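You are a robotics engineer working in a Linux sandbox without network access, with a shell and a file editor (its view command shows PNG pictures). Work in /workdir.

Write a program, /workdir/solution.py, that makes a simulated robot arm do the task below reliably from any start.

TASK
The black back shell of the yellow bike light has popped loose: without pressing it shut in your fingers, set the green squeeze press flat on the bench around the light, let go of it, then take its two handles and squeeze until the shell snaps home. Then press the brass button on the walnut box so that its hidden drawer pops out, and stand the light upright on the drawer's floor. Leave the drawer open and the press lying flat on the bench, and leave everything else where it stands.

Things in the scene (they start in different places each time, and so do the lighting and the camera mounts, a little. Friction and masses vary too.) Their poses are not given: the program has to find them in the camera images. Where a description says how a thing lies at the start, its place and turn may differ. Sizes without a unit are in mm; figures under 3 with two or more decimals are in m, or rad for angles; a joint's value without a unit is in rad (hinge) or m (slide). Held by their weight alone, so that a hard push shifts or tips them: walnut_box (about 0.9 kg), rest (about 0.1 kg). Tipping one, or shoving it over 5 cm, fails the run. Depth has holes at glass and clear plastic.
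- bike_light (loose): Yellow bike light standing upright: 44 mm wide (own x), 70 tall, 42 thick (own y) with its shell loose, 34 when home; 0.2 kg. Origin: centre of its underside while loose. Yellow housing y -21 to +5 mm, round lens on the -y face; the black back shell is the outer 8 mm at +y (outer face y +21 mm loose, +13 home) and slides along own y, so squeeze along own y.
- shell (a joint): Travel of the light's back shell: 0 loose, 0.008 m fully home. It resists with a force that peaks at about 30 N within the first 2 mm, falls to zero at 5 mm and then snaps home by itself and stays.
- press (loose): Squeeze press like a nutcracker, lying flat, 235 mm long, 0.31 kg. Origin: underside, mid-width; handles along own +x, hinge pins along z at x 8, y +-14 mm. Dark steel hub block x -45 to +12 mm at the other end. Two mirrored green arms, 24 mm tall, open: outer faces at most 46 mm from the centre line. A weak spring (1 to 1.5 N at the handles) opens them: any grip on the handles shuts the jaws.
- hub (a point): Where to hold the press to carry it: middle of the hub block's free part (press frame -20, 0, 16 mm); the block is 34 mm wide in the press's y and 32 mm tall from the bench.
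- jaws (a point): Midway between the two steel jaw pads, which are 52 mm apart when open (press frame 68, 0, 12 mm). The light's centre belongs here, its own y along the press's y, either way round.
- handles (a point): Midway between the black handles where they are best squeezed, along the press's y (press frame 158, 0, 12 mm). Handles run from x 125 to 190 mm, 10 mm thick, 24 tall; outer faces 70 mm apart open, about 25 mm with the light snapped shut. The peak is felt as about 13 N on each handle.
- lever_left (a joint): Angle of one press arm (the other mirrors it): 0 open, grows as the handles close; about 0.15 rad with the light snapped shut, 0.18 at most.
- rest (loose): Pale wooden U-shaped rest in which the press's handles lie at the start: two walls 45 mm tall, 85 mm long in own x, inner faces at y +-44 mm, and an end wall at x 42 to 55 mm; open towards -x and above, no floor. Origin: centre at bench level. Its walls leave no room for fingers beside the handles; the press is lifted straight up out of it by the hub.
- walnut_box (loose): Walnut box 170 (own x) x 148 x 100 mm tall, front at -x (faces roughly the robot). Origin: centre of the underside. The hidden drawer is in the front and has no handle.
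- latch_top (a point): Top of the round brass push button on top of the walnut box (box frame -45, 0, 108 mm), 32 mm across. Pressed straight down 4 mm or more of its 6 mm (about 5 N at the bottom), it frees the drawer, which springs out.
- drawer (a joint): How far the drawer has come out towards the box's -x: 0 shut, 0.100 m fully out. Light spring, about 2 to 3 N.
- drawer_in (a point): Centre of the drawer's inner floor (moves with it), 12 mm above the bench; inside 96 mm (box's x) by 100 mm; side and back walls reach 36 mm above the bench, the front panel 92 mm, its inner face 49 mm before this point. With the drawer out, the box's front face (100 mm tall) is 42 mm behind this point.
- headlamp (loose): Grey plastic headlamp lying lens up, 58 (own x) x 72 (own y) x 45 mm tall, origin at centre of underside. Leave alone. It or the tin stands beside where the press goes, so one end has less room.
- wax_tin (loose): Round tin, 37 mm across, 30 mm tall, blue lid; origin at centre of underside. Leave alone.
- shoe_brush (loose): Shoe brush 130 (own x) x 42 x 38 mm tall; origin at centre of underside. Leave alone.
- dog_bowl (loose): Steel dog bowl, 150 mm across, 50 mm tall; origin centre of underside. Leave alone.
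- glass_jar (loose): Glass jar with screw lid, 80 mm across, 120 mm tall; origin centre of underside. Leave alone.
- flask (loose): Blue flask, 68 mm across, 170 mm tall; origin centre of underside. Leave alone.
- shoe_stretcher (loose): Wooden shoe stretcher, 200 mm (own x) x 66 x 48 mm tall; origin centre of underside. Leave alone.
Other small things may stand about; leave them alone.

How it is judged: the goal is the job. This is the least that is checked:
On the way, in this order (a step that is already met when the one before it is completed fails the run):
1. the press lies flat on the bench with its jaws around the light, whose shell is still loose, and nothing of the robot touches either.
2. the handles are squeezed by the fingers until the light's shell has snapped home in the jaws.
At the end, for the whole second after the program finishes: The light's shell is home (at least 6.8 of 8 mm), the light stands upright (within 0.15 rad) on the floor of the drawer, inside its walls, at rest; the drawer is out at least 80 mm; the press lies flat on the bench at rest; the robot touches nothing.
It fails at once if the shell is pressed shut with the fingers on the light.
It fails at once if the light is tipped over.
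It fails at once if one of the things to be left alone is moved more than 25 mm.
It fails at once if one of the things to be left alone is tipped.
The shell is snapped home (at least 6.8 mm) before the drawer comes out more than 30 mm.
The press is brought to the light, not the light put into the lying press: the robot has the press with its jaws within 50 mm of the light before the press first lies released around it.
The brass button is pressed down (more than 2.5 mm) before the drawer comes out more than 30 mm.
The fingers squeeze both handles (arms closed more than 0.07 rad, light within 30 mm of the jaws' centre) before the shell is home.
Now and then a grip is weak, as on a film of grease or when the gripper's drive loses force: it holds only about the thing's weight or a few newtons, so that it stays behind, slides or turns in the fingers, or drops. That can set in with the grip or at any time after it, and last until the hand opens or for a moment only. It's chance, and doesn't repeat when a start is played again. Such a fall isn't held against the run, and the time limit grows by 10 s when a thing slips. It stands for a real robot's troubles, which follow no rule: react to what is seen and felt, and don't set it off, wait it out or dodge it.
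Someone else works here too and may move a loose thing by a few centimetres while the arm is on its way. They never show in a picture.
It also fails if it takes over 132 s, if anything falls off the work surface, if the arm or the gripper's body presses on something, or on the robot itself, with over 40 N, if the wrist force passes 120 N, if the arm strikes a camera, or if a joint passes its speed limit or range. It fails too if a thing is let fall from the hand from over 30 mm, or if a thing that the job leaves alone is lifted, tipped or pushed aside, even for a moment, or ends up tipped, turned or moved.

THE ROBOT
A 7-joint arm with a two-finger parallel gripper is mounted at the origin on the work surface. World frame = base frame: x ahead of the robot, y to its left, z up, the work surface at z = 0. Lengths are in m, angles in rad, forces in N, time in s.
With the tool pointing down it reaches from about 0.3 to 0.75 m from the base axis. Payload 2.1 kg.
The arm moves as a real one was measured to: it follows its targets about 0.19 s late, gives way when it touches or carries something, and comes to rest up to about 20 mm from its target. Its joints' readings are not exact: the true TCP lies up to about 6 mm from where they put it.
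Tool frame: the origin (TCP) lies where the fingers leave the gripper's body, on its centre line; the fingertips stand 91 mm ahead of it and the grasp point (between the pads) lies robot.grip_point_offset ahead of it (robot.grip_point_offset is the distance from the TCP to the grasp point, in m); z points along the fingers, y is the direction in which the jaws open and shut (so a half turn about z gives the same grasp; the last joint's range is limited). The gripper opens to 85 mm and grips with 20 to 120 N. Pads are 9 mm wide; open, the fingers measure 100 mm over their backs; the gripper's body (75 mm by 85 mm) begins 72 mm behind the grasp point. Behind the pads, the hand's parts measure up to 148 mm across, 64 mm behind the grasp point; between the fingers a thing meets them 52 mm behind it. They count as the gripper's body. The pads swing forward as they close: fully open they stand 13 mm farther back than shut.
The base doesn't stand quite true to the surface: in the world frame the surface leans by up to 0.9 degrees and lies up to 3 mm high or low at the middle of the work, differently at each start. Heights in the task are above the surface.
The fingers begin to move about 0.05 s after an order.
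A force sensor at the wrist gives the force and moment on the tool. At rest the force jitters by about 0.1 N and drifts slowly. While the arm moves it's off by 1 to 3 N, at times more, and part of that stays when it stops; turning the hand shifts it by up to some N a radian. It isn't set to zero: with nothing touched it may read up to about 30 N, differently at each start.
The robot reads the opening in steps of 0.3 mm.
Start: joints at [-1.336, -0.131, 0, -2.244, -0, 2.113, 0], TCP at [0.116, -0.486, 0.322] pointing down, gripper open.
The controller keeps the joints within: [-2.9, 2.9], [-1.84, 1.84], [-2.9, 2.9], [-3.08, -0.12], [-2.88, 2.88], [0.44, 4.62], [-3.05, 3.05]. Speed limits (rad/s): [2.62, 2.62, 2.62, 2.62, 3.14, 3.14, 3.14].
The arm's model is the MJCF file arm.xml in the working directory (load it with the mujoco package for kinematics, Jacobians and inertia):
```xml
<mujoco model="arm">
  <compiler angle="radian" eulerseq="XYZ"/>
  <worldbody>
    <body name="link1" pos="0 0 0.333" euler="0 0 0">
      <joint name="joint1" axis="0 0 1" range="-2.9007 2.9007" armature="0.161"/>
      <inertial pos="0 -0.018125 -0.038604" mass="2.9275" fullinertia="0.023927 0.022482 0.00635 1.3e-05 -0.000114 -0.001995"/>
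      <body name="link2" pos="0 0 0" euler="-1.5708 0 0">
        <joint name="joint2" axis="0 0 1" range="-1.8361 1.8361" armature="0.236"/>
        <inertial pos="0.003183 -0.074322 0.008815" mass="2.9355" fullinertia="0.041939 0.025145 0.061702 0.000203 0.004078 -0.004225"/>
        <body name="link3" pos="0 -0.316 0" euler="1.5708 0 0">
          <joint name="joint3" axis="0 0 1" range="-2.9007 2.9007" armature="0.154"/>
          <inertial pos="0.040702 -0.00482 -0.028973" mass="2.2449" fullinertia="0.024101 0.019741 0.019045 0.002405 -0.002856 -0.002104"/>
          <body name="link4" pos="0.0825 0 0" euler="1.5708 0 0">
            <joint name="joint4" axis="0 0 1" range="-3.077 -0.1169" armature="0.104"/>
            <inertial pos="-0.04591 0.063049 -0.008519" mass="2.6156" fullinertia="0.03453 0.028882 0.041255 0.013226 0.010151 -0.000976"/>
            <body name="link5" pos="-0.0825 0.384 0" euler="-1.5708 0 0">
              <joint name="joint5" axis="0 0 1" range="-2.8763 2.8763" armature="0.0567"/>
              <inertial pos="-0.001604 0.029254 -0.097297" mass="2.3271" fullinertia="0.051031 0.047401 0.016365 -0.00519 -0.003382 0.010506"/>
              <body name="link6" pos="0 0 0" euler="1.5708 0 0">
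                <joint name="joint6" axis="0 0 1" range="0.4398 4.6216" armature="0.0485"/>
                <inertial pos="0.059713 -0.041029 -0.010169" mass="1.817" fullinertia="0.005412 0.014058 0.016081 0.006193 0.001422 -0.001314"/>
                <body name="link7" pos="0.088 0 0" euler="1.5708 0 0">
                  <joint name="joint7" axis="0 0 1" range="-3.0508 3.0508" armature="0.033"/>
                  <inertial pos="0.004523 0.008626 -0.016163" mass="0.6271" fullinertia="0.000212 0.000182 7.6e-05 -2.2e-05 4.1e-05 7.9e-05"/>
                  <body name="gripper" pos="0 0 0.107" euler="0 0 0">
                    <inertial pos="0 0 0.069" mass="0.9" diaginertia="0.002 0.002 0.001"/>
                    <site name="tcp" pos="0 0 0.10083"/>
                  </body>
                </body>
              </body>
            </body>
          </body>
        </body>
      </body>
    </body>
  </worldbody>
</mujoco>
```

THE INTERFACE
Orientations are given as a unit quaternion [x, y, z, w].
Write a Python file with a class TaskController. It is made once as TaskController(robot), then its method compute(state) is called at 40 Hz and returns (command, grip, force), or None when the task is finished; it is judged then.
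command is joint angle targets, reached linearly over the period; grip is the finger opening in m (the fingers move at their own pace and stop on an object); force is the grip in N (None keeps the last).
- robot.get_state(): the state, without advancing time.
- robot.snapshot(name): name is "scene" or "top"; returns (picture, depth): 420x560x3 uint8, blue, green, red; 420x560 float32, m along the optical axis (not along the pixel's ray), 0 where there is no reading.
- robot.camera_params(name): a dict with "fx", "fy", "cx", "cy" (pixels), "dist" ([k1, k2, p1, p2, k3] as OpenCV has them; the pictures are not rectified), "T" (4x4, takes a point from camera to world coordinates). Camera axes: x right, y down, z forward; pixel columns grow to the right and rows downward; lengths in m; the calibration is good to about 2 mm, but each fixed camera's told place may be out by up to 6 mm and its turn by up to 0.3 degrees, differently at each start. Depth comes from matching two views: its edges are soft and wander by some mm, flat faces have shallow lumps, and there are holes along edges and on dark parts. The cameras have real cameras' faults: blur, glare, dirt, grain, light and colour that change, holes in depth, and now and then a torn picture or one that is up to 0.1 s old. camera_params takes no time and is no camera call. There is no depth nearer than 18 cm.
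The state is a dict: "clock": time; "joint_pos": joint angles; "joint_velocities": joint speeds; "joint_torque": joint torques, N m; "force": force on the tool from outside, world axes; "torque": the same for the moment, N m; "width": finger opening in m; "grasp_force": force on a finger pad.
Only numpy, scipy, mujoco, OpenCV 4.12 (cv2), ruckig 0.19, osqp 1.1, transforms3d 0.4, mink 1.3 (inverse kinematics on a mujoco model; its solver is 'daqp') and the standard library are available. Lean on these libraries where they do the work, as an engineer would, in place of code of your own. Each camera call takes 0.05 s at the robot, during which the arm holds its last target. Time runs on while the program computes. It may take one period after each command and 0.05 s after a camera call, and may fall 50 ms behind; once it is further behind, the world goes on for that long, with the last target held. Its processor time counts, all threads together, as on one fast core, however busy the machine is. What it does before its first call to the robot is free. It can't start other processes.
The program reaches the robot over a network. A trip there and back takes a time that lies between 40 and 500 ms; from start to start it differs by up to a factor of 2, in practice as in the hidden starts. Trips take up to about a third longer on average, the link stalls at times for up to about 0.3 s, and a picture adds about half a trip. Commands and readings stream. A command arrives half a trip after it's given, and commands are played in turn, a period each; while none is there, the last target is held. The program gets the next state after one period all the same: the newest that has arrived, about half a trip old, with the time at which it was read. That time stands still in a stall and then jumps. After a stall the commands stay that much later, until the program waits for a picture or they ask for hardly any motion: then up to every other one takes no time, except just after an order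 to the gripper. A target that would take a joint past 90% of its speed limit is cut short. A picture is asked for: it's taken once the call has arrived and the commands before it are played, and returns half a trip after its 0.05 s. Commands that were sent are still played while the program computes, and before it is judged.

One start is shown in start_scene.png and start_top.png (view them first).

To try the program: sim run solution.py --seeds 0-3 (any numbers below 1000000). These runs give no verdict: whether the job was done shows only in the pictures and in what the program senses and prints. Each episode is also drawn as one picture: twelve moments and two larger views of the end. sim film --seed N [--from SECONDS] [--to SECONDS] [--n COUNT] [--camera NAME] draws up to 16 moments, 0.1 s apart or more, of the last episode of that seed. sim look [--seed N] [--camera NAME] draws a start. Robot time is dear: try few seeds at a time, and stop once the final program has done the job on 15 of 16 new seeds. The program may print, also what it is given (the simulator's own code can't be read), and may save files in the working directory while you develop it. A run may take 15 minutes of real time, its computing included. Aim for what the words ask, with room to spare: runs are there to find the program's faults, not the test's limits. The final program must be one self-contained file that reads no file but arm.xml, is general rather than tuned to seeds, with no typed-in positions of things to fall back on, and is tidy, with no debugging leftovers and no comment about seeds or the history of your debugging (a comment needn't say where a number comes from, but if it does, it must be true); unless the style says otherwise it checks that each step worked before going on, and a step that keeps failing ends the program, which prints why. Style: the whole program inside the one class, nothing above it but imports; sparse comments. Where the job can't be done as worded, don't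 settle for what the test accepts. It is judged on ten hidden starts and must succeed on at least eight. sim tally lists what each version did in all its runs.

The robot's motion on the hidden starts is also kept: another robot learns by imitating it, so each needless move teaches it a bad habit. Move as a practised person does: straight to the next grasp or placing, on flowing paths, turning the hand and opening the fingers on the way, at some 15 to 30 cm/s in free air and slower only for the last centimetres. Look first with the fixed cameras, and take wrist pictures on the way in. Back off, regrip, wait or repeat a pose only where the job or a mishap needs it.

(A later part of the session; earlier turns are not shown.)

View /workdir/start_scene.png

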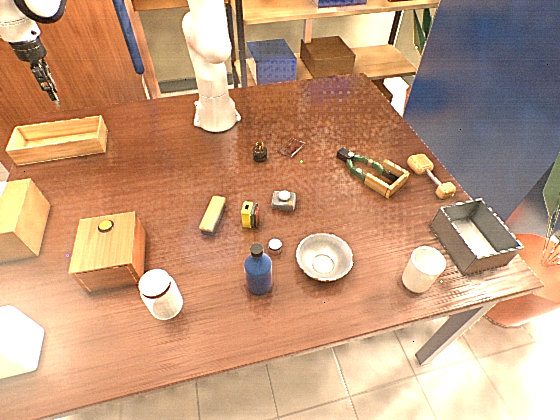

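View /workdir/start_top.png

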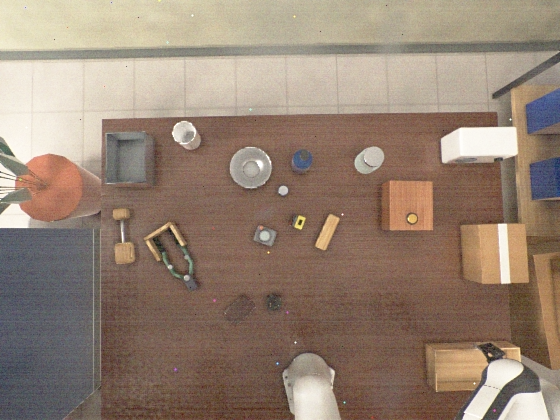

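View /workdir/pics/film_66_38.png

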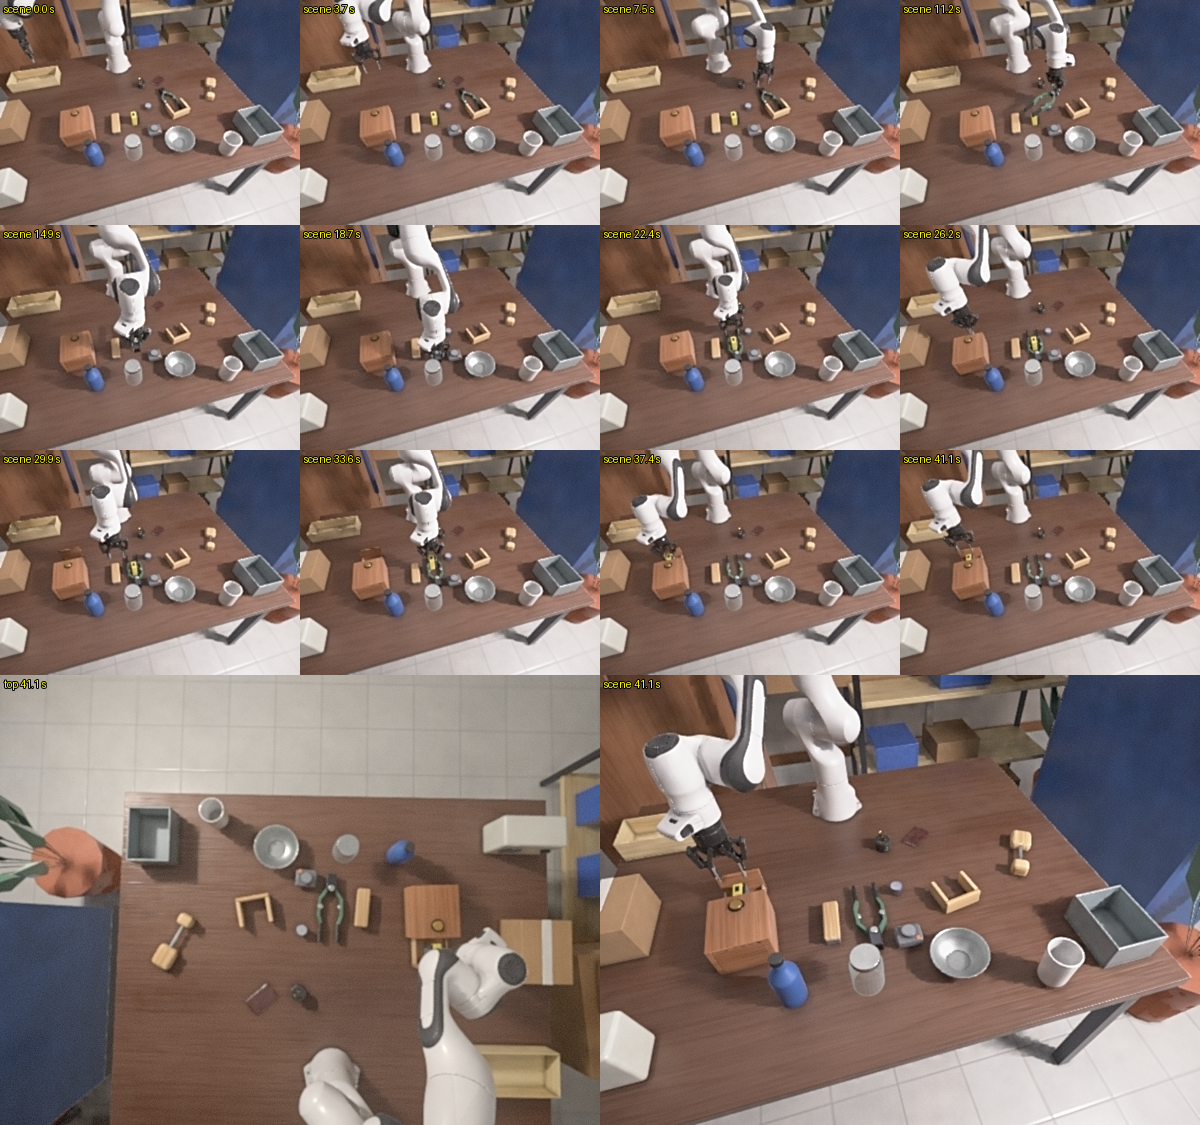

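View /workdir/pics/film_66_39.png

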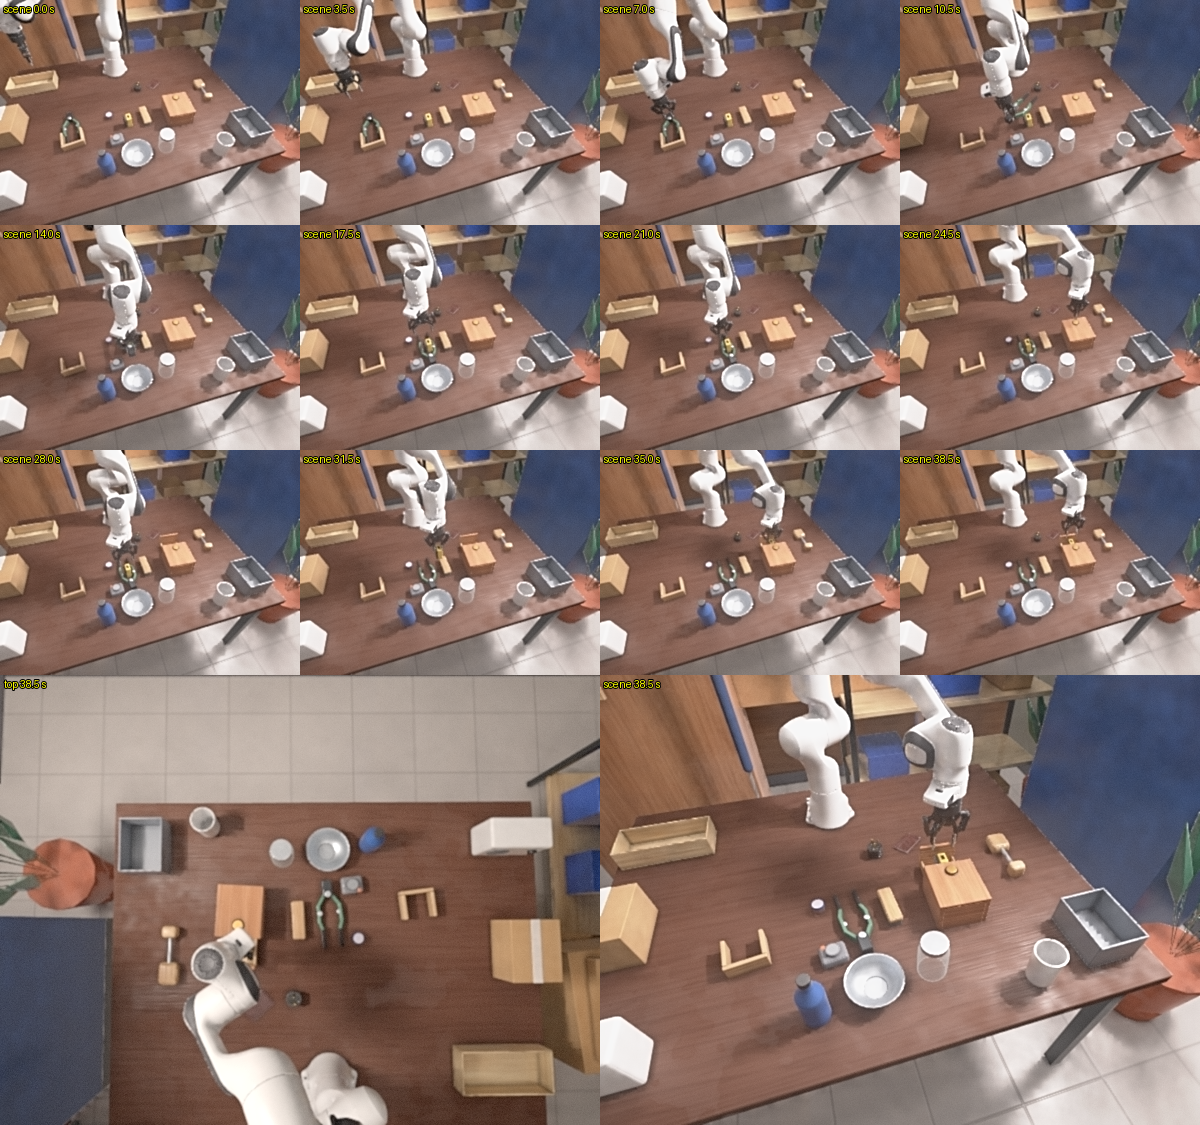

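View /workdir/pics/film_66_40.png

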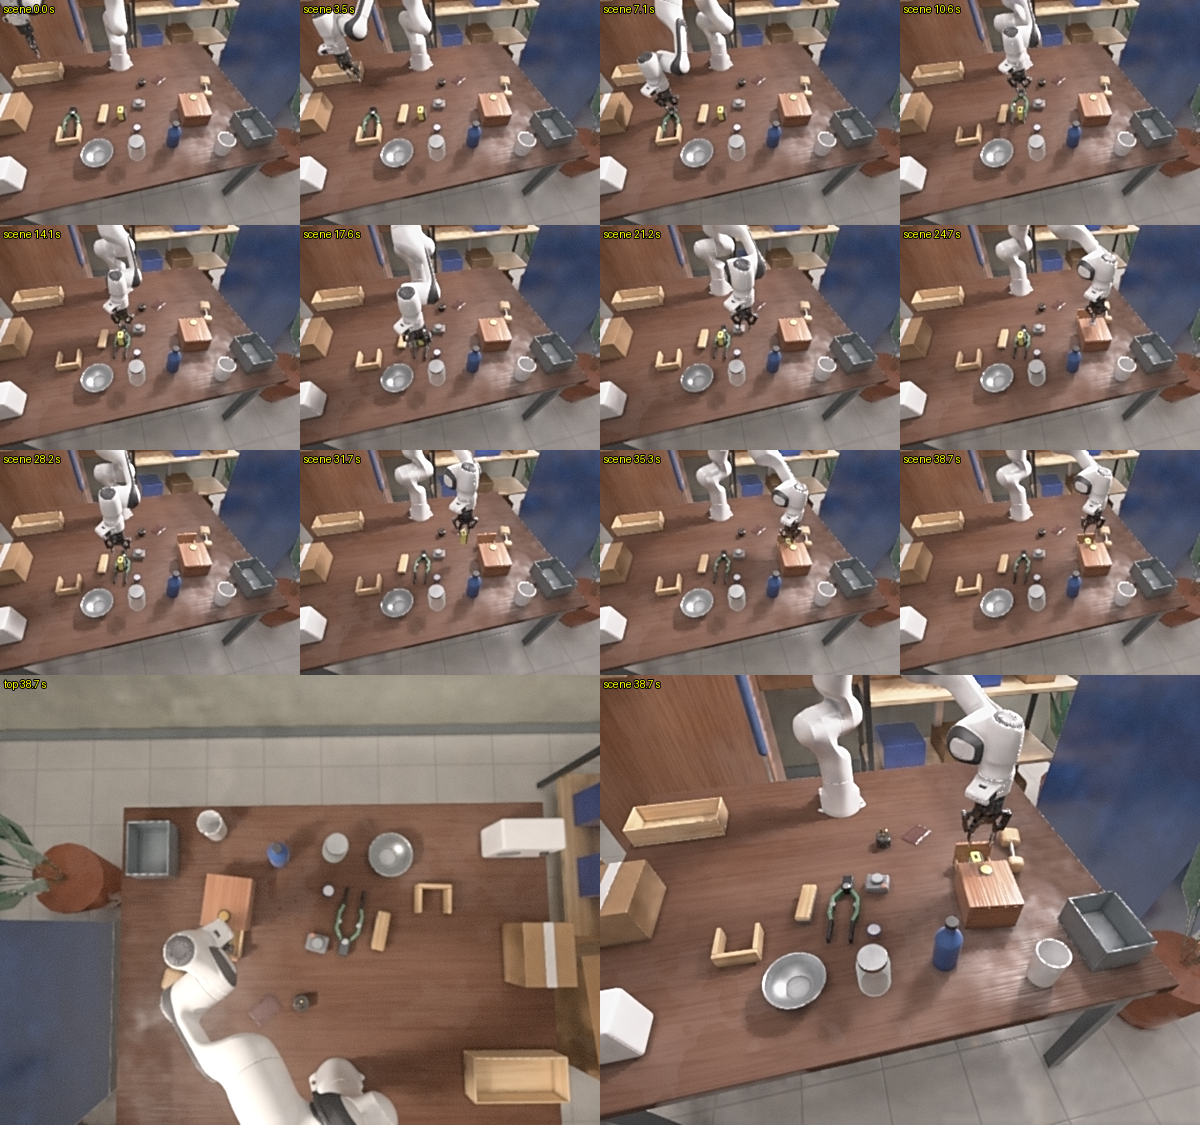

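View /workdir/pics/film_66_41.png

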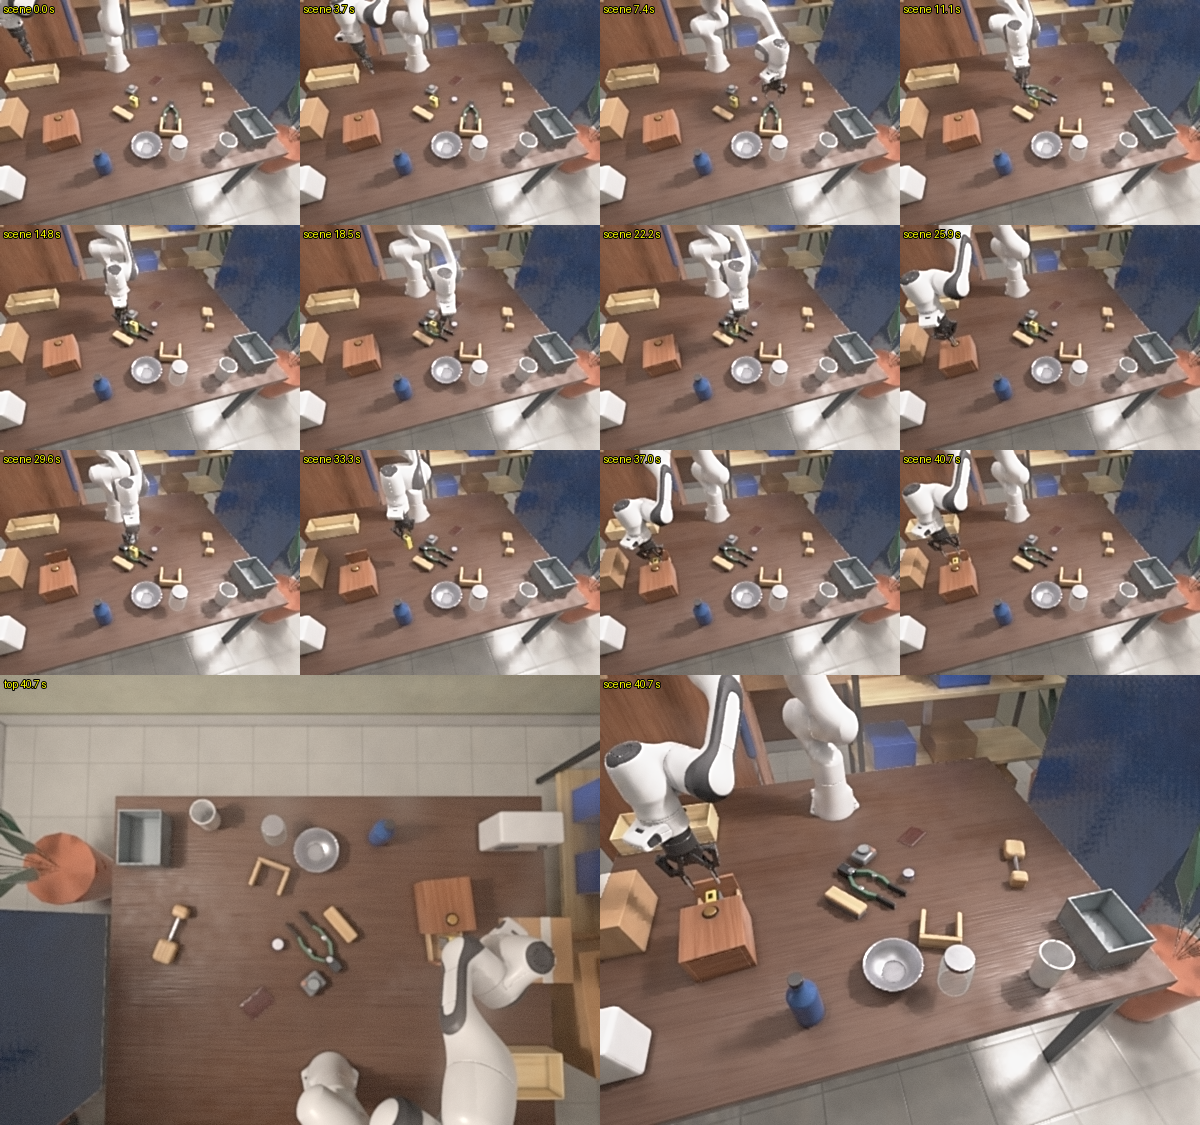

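```bash
cd /workdir; sim run solution.py --seeds 42-45
```

```text
seed 42: ran (37.92 s, 1.88 s of it while the program computed)
  peaks (forces smoothed over 0.04 s; joint_speed as a share of its limit): {'wrist_N': 12.25, 'joint_speed': 0.3}
  printed:
    Done at 36.5 s
seed 43: ran (39.18 s, 2.03 s of it while the program computed)
  peaks (forces smoothed over 0.04 s; joint_speed as a share of its limit): {'wrist_N': 14.48, 'joint_speed': 0.35}
  printed:
    Done at 37.7 s
seed 44: ran (41.53 s, 2.13 s of it while the program computed)
  peaks (forces smoothed over 0.04 s; joint_speed as a share of its limit): {'wrist_N': 13.09, 'joint_speed': 0.55}
  printed:
    Done at 40.0 s
seed 45: ran (36.18 s, 1.74 s of it while the program computed)
  peaks (forces smoothed over 0.04 s; joint_speed as a share of its limit): {'wrist_N': 15.57, 'joint_speed': 0.3}
  printed:
    Done at 34.8 s
seed 42 drawn, picture: /workdir/pics/film_70_42.png
seed 43 drawn, picture: /workdir/pics/film_70_43.png
seed 44 drawn, picture: /workdir/pics/film_70_44.png
seed 45 drawn, picture: /workdir/pics/film_70_45.png
4 run
```

View /workdir/pics/film_70_42.png

View /workdir/pics/film_70_43.png

View /workdir/pics/film_70_44.png

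View /workdir/pics/film_70_45.png

```bash
cd /workdir; sim tally | tail -60; grep -n "#" solution.py | grep -v -- '-----'; grep -n "open(\|from_xml_path\|seed\|debug" solution.py; wc -l solution.py
```

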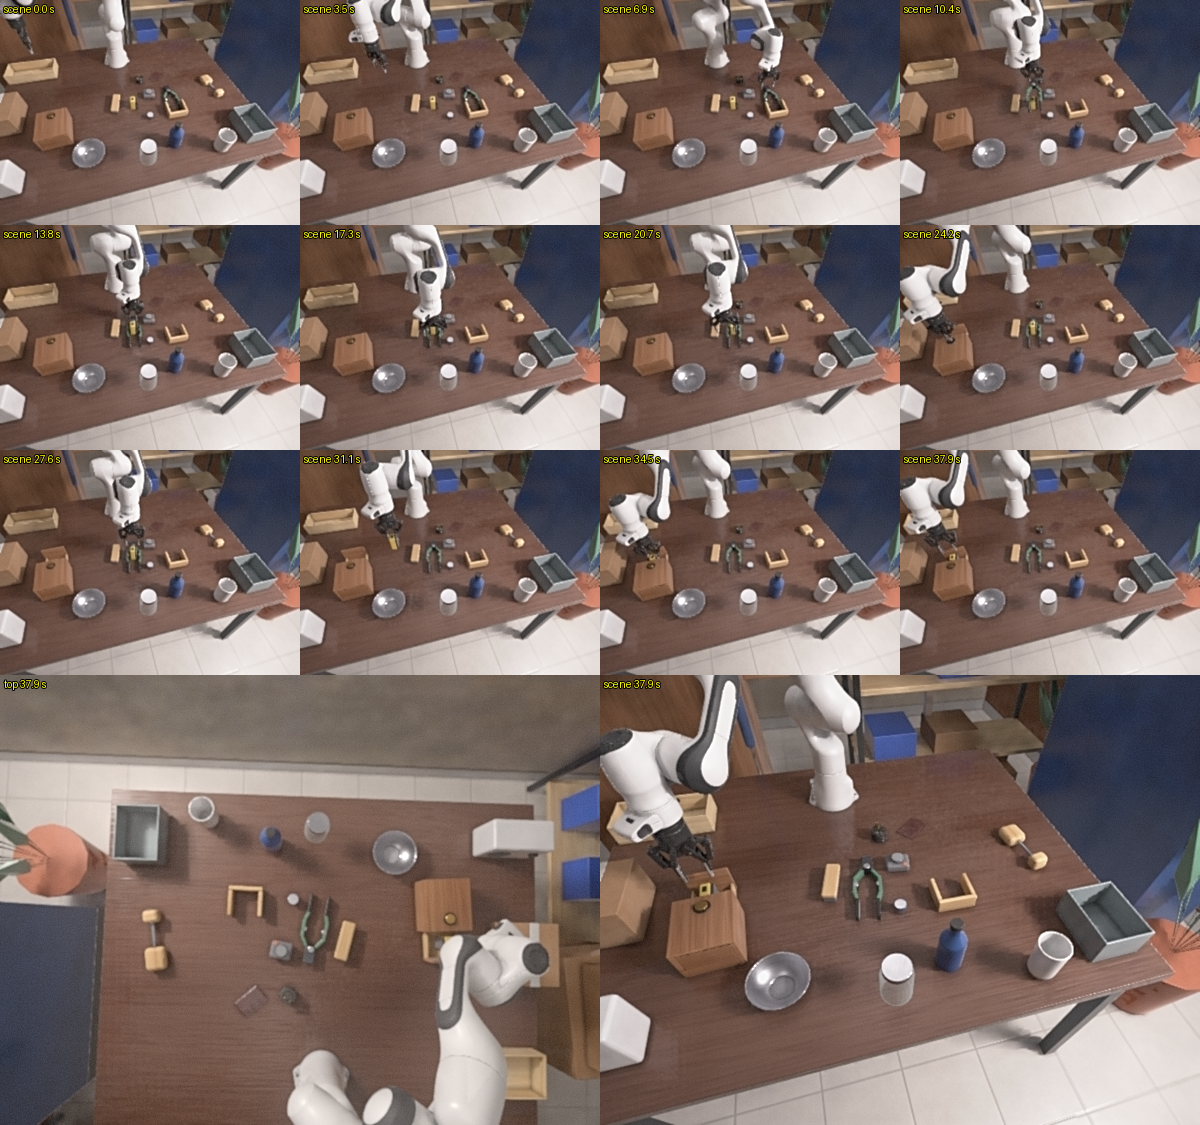

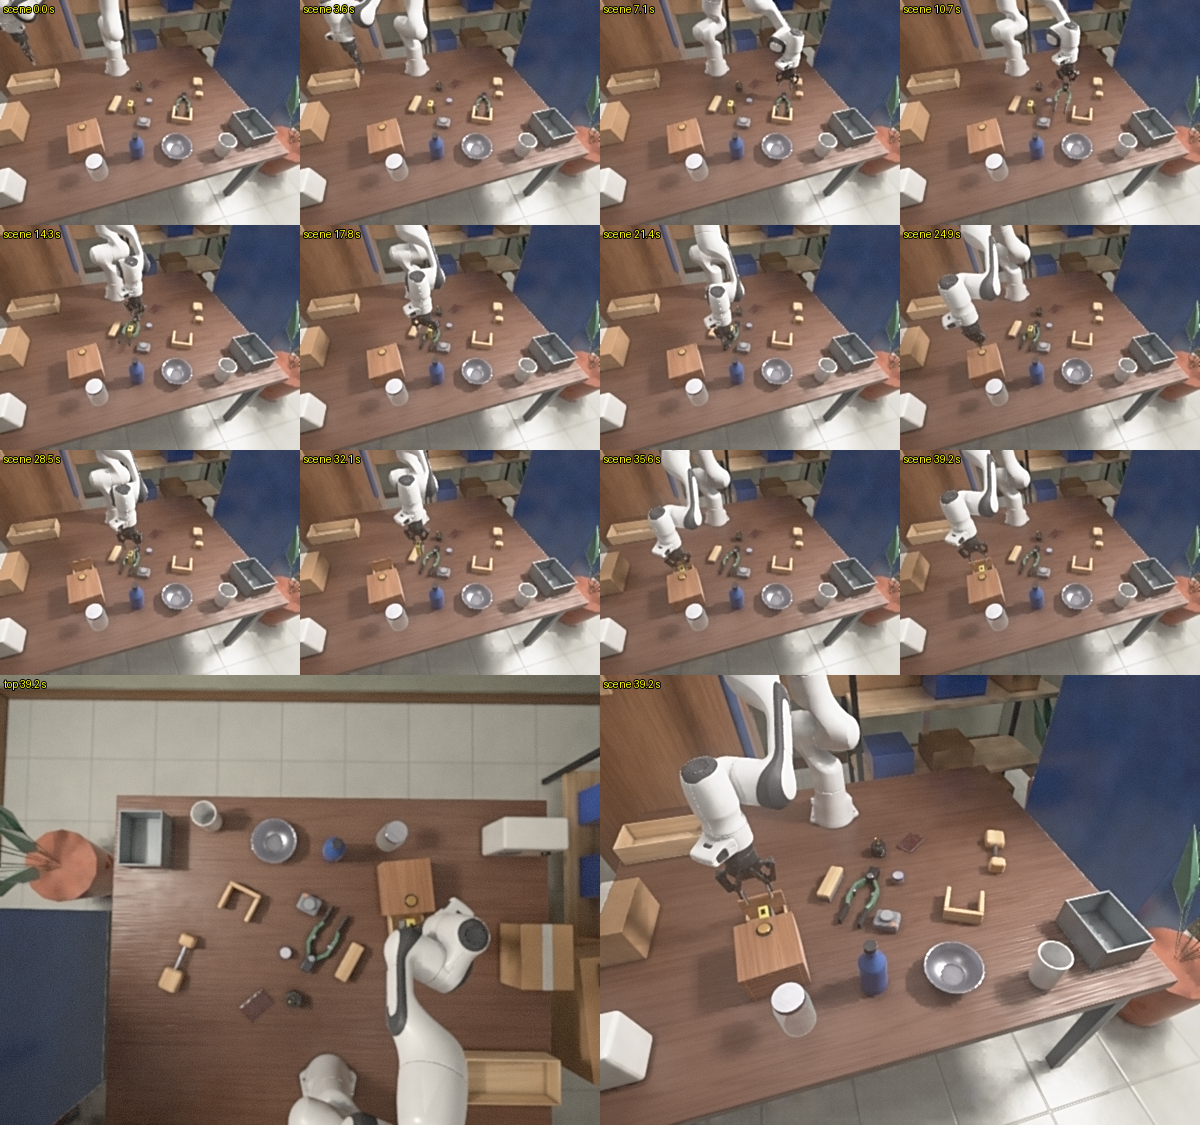

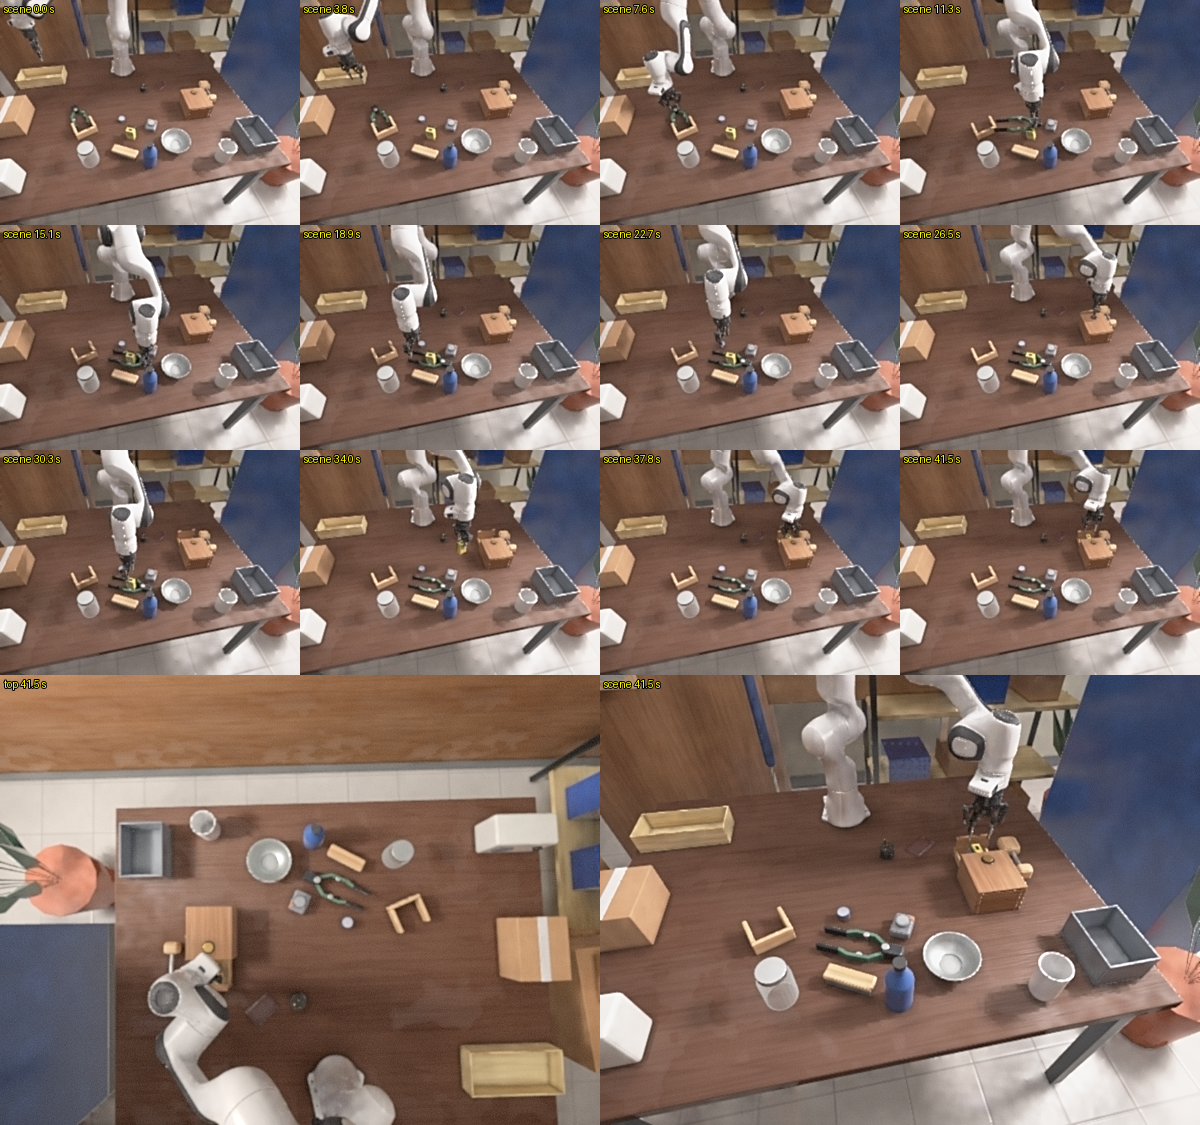

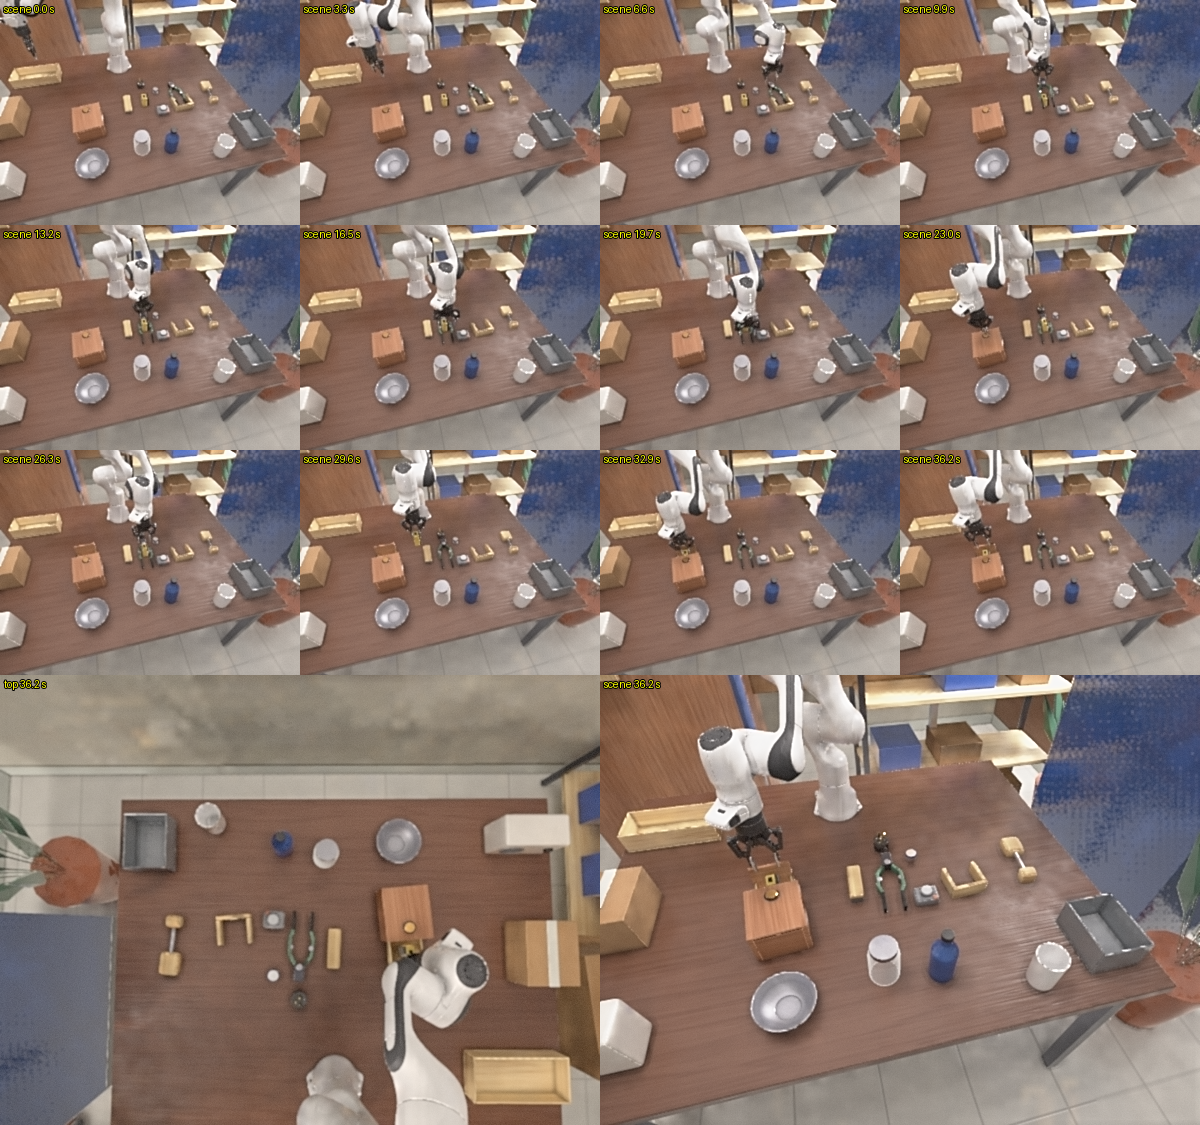

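```text
versions 1-6: 19 runs
version 7, dev/dbg.py: 1 runs, on seeds 3; peak wrist force 8 N, highest fall 68 mm, largest shift of a thing to be left alone 0 mm
version 8, dev/dbg.py: 1 runs, on seeds 3; peak wrist force 9 N, highest fall 74 mm, largest shift of a thing to be left alone 0 mm
version 9, dev/dbg.py: 1 runs, on seeds 3; peak wrist force 8 N, highest fall 0 mm, largest shift of a thing to be left alone 0 mm
version 10, dev/dbg.py: 5 runs, on seeds 0,2-4,6; peak wrist force 17 N, highest fall 0 mm, largest shift of a thing to be left alone 1 mm
version 11, dev/dbg.py: 8 runs, on seeds 0-2,4,6-7,9,12; peak wrist force 16 N, highest fall 0 mm, largest shift of a thing to be left alone 0 mm
version 12, dev/dbg.py: 5 runs, on seeds 0,10-13; peak wrist force 15 N, highest fall 0 mm, largest shift of a thing to be left alone 1 mm
version 13, dev/dbg.py: 1 runs, on seeds 7; peak wrist force 13 N, highest fall 0 mm, largest shift of a thing to be left alone 2 mm
version 14, dev/dbg.py: 3 runs, on seeds 5,8-9; peak wrist force 14 N, highest fall 42 mm, largest shift of a thing to be left alone 159 mm
version 15, dev/dbg.py: 2 runs, on seeds 8-9; peak wrist force 14 N, highest fall 45 mm, largest shift of a thing to be left alone 45 mm
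version 16, dev/dbg.py: 2 runs, on seeds 8-9; peak wrist force 13 N, highest fall 46 mm, largest shift of a thing to be left alone 46 mm
version 17, dev/dbg.py: 6 runs, on seeds 20-25; peak wrist force 16 N, highest fall 0 mm, largest shift of a thing to be left alone 0 mm
version 18, solution.py as it stands: 16 runs, on seeds 30-45; peak wrist force 16 N, highest fall 0 mm, largest shift of a thing to be left alone 1 mm
25:    TIP = 0.091 + 0.004  # the fingertips reach the bench about 4 mm sooner than the joints say
30:    # The arm's servo, friction and unmodelled load, fitted to logged free motion.
35:    BARE_LOAD = np.array([0.255, -0.028, 0.012])  # kg, and its moments along the tool's x and y in kg m
37:    MIDDLE = np.array([0.5, 0.0, 0.0])  # of the arm's reach
41:    SOLID = {  # x range, y range and height of each block
50:    ENOUGH = {'press': 0.55, 'light': 0.75, 'box': 0.5}  # share of a thing that must be in sight
51:    FOUND = {'press': 0.55, 'light': 0.6, 'box': 0.75}  # least match score
52:    HUB_HEIGHT = 0.006  # of the fingertips above the bench when they hold the hub
53:    FLOOR = 0.012  # of the drawer
54:    LYING = np.array([0.02, 0.02, 1e-5, 1e-5, 1e-5, 0.3])  # prior deviations of a pose on the bench
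55:    HUB, JAWS, HANDLES, REST = -0.018, 0.068, 0.158, 0.149  # along the press's x
174:        # The last entry of these tables stands for a ray that hits nothing.
228:        # A picture takes a trip and a half, which tells how late the readings answer the commands.
350:        # Differences along the bench's own colour are mostly shadow and grain, and count for less.
372:        # Neighbouring pixels err together, hence the inflated variance.
600:        # The reading is late by an uncertain time: only its distance from a stretch of the past plan is an error.
618:        lever = (0.003, 0.005, 0.14 + 0.18 * self.load[0])  # first moment of the mass below the sensor
723:            # A load goes nearly straight up first, so that a poor hold is felt before it is dragged anywhere.
853:            # A fallen press may lean on something, with its lowest corner on the bench.
896:            # The sensor's zero wanders as the hand turns, so only a quick fall of the press's moment counts.
1117:            # The roll of the push tells which jaw came down on the light; the next try aims off the other way.
1148:        # With the shell home the arms have turned about 0.15 rad, with it loose less than 0.1.
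61:        self.arm = mujoco.MjModel.from_xml_path('arm.xml')
1208 solution.py
```

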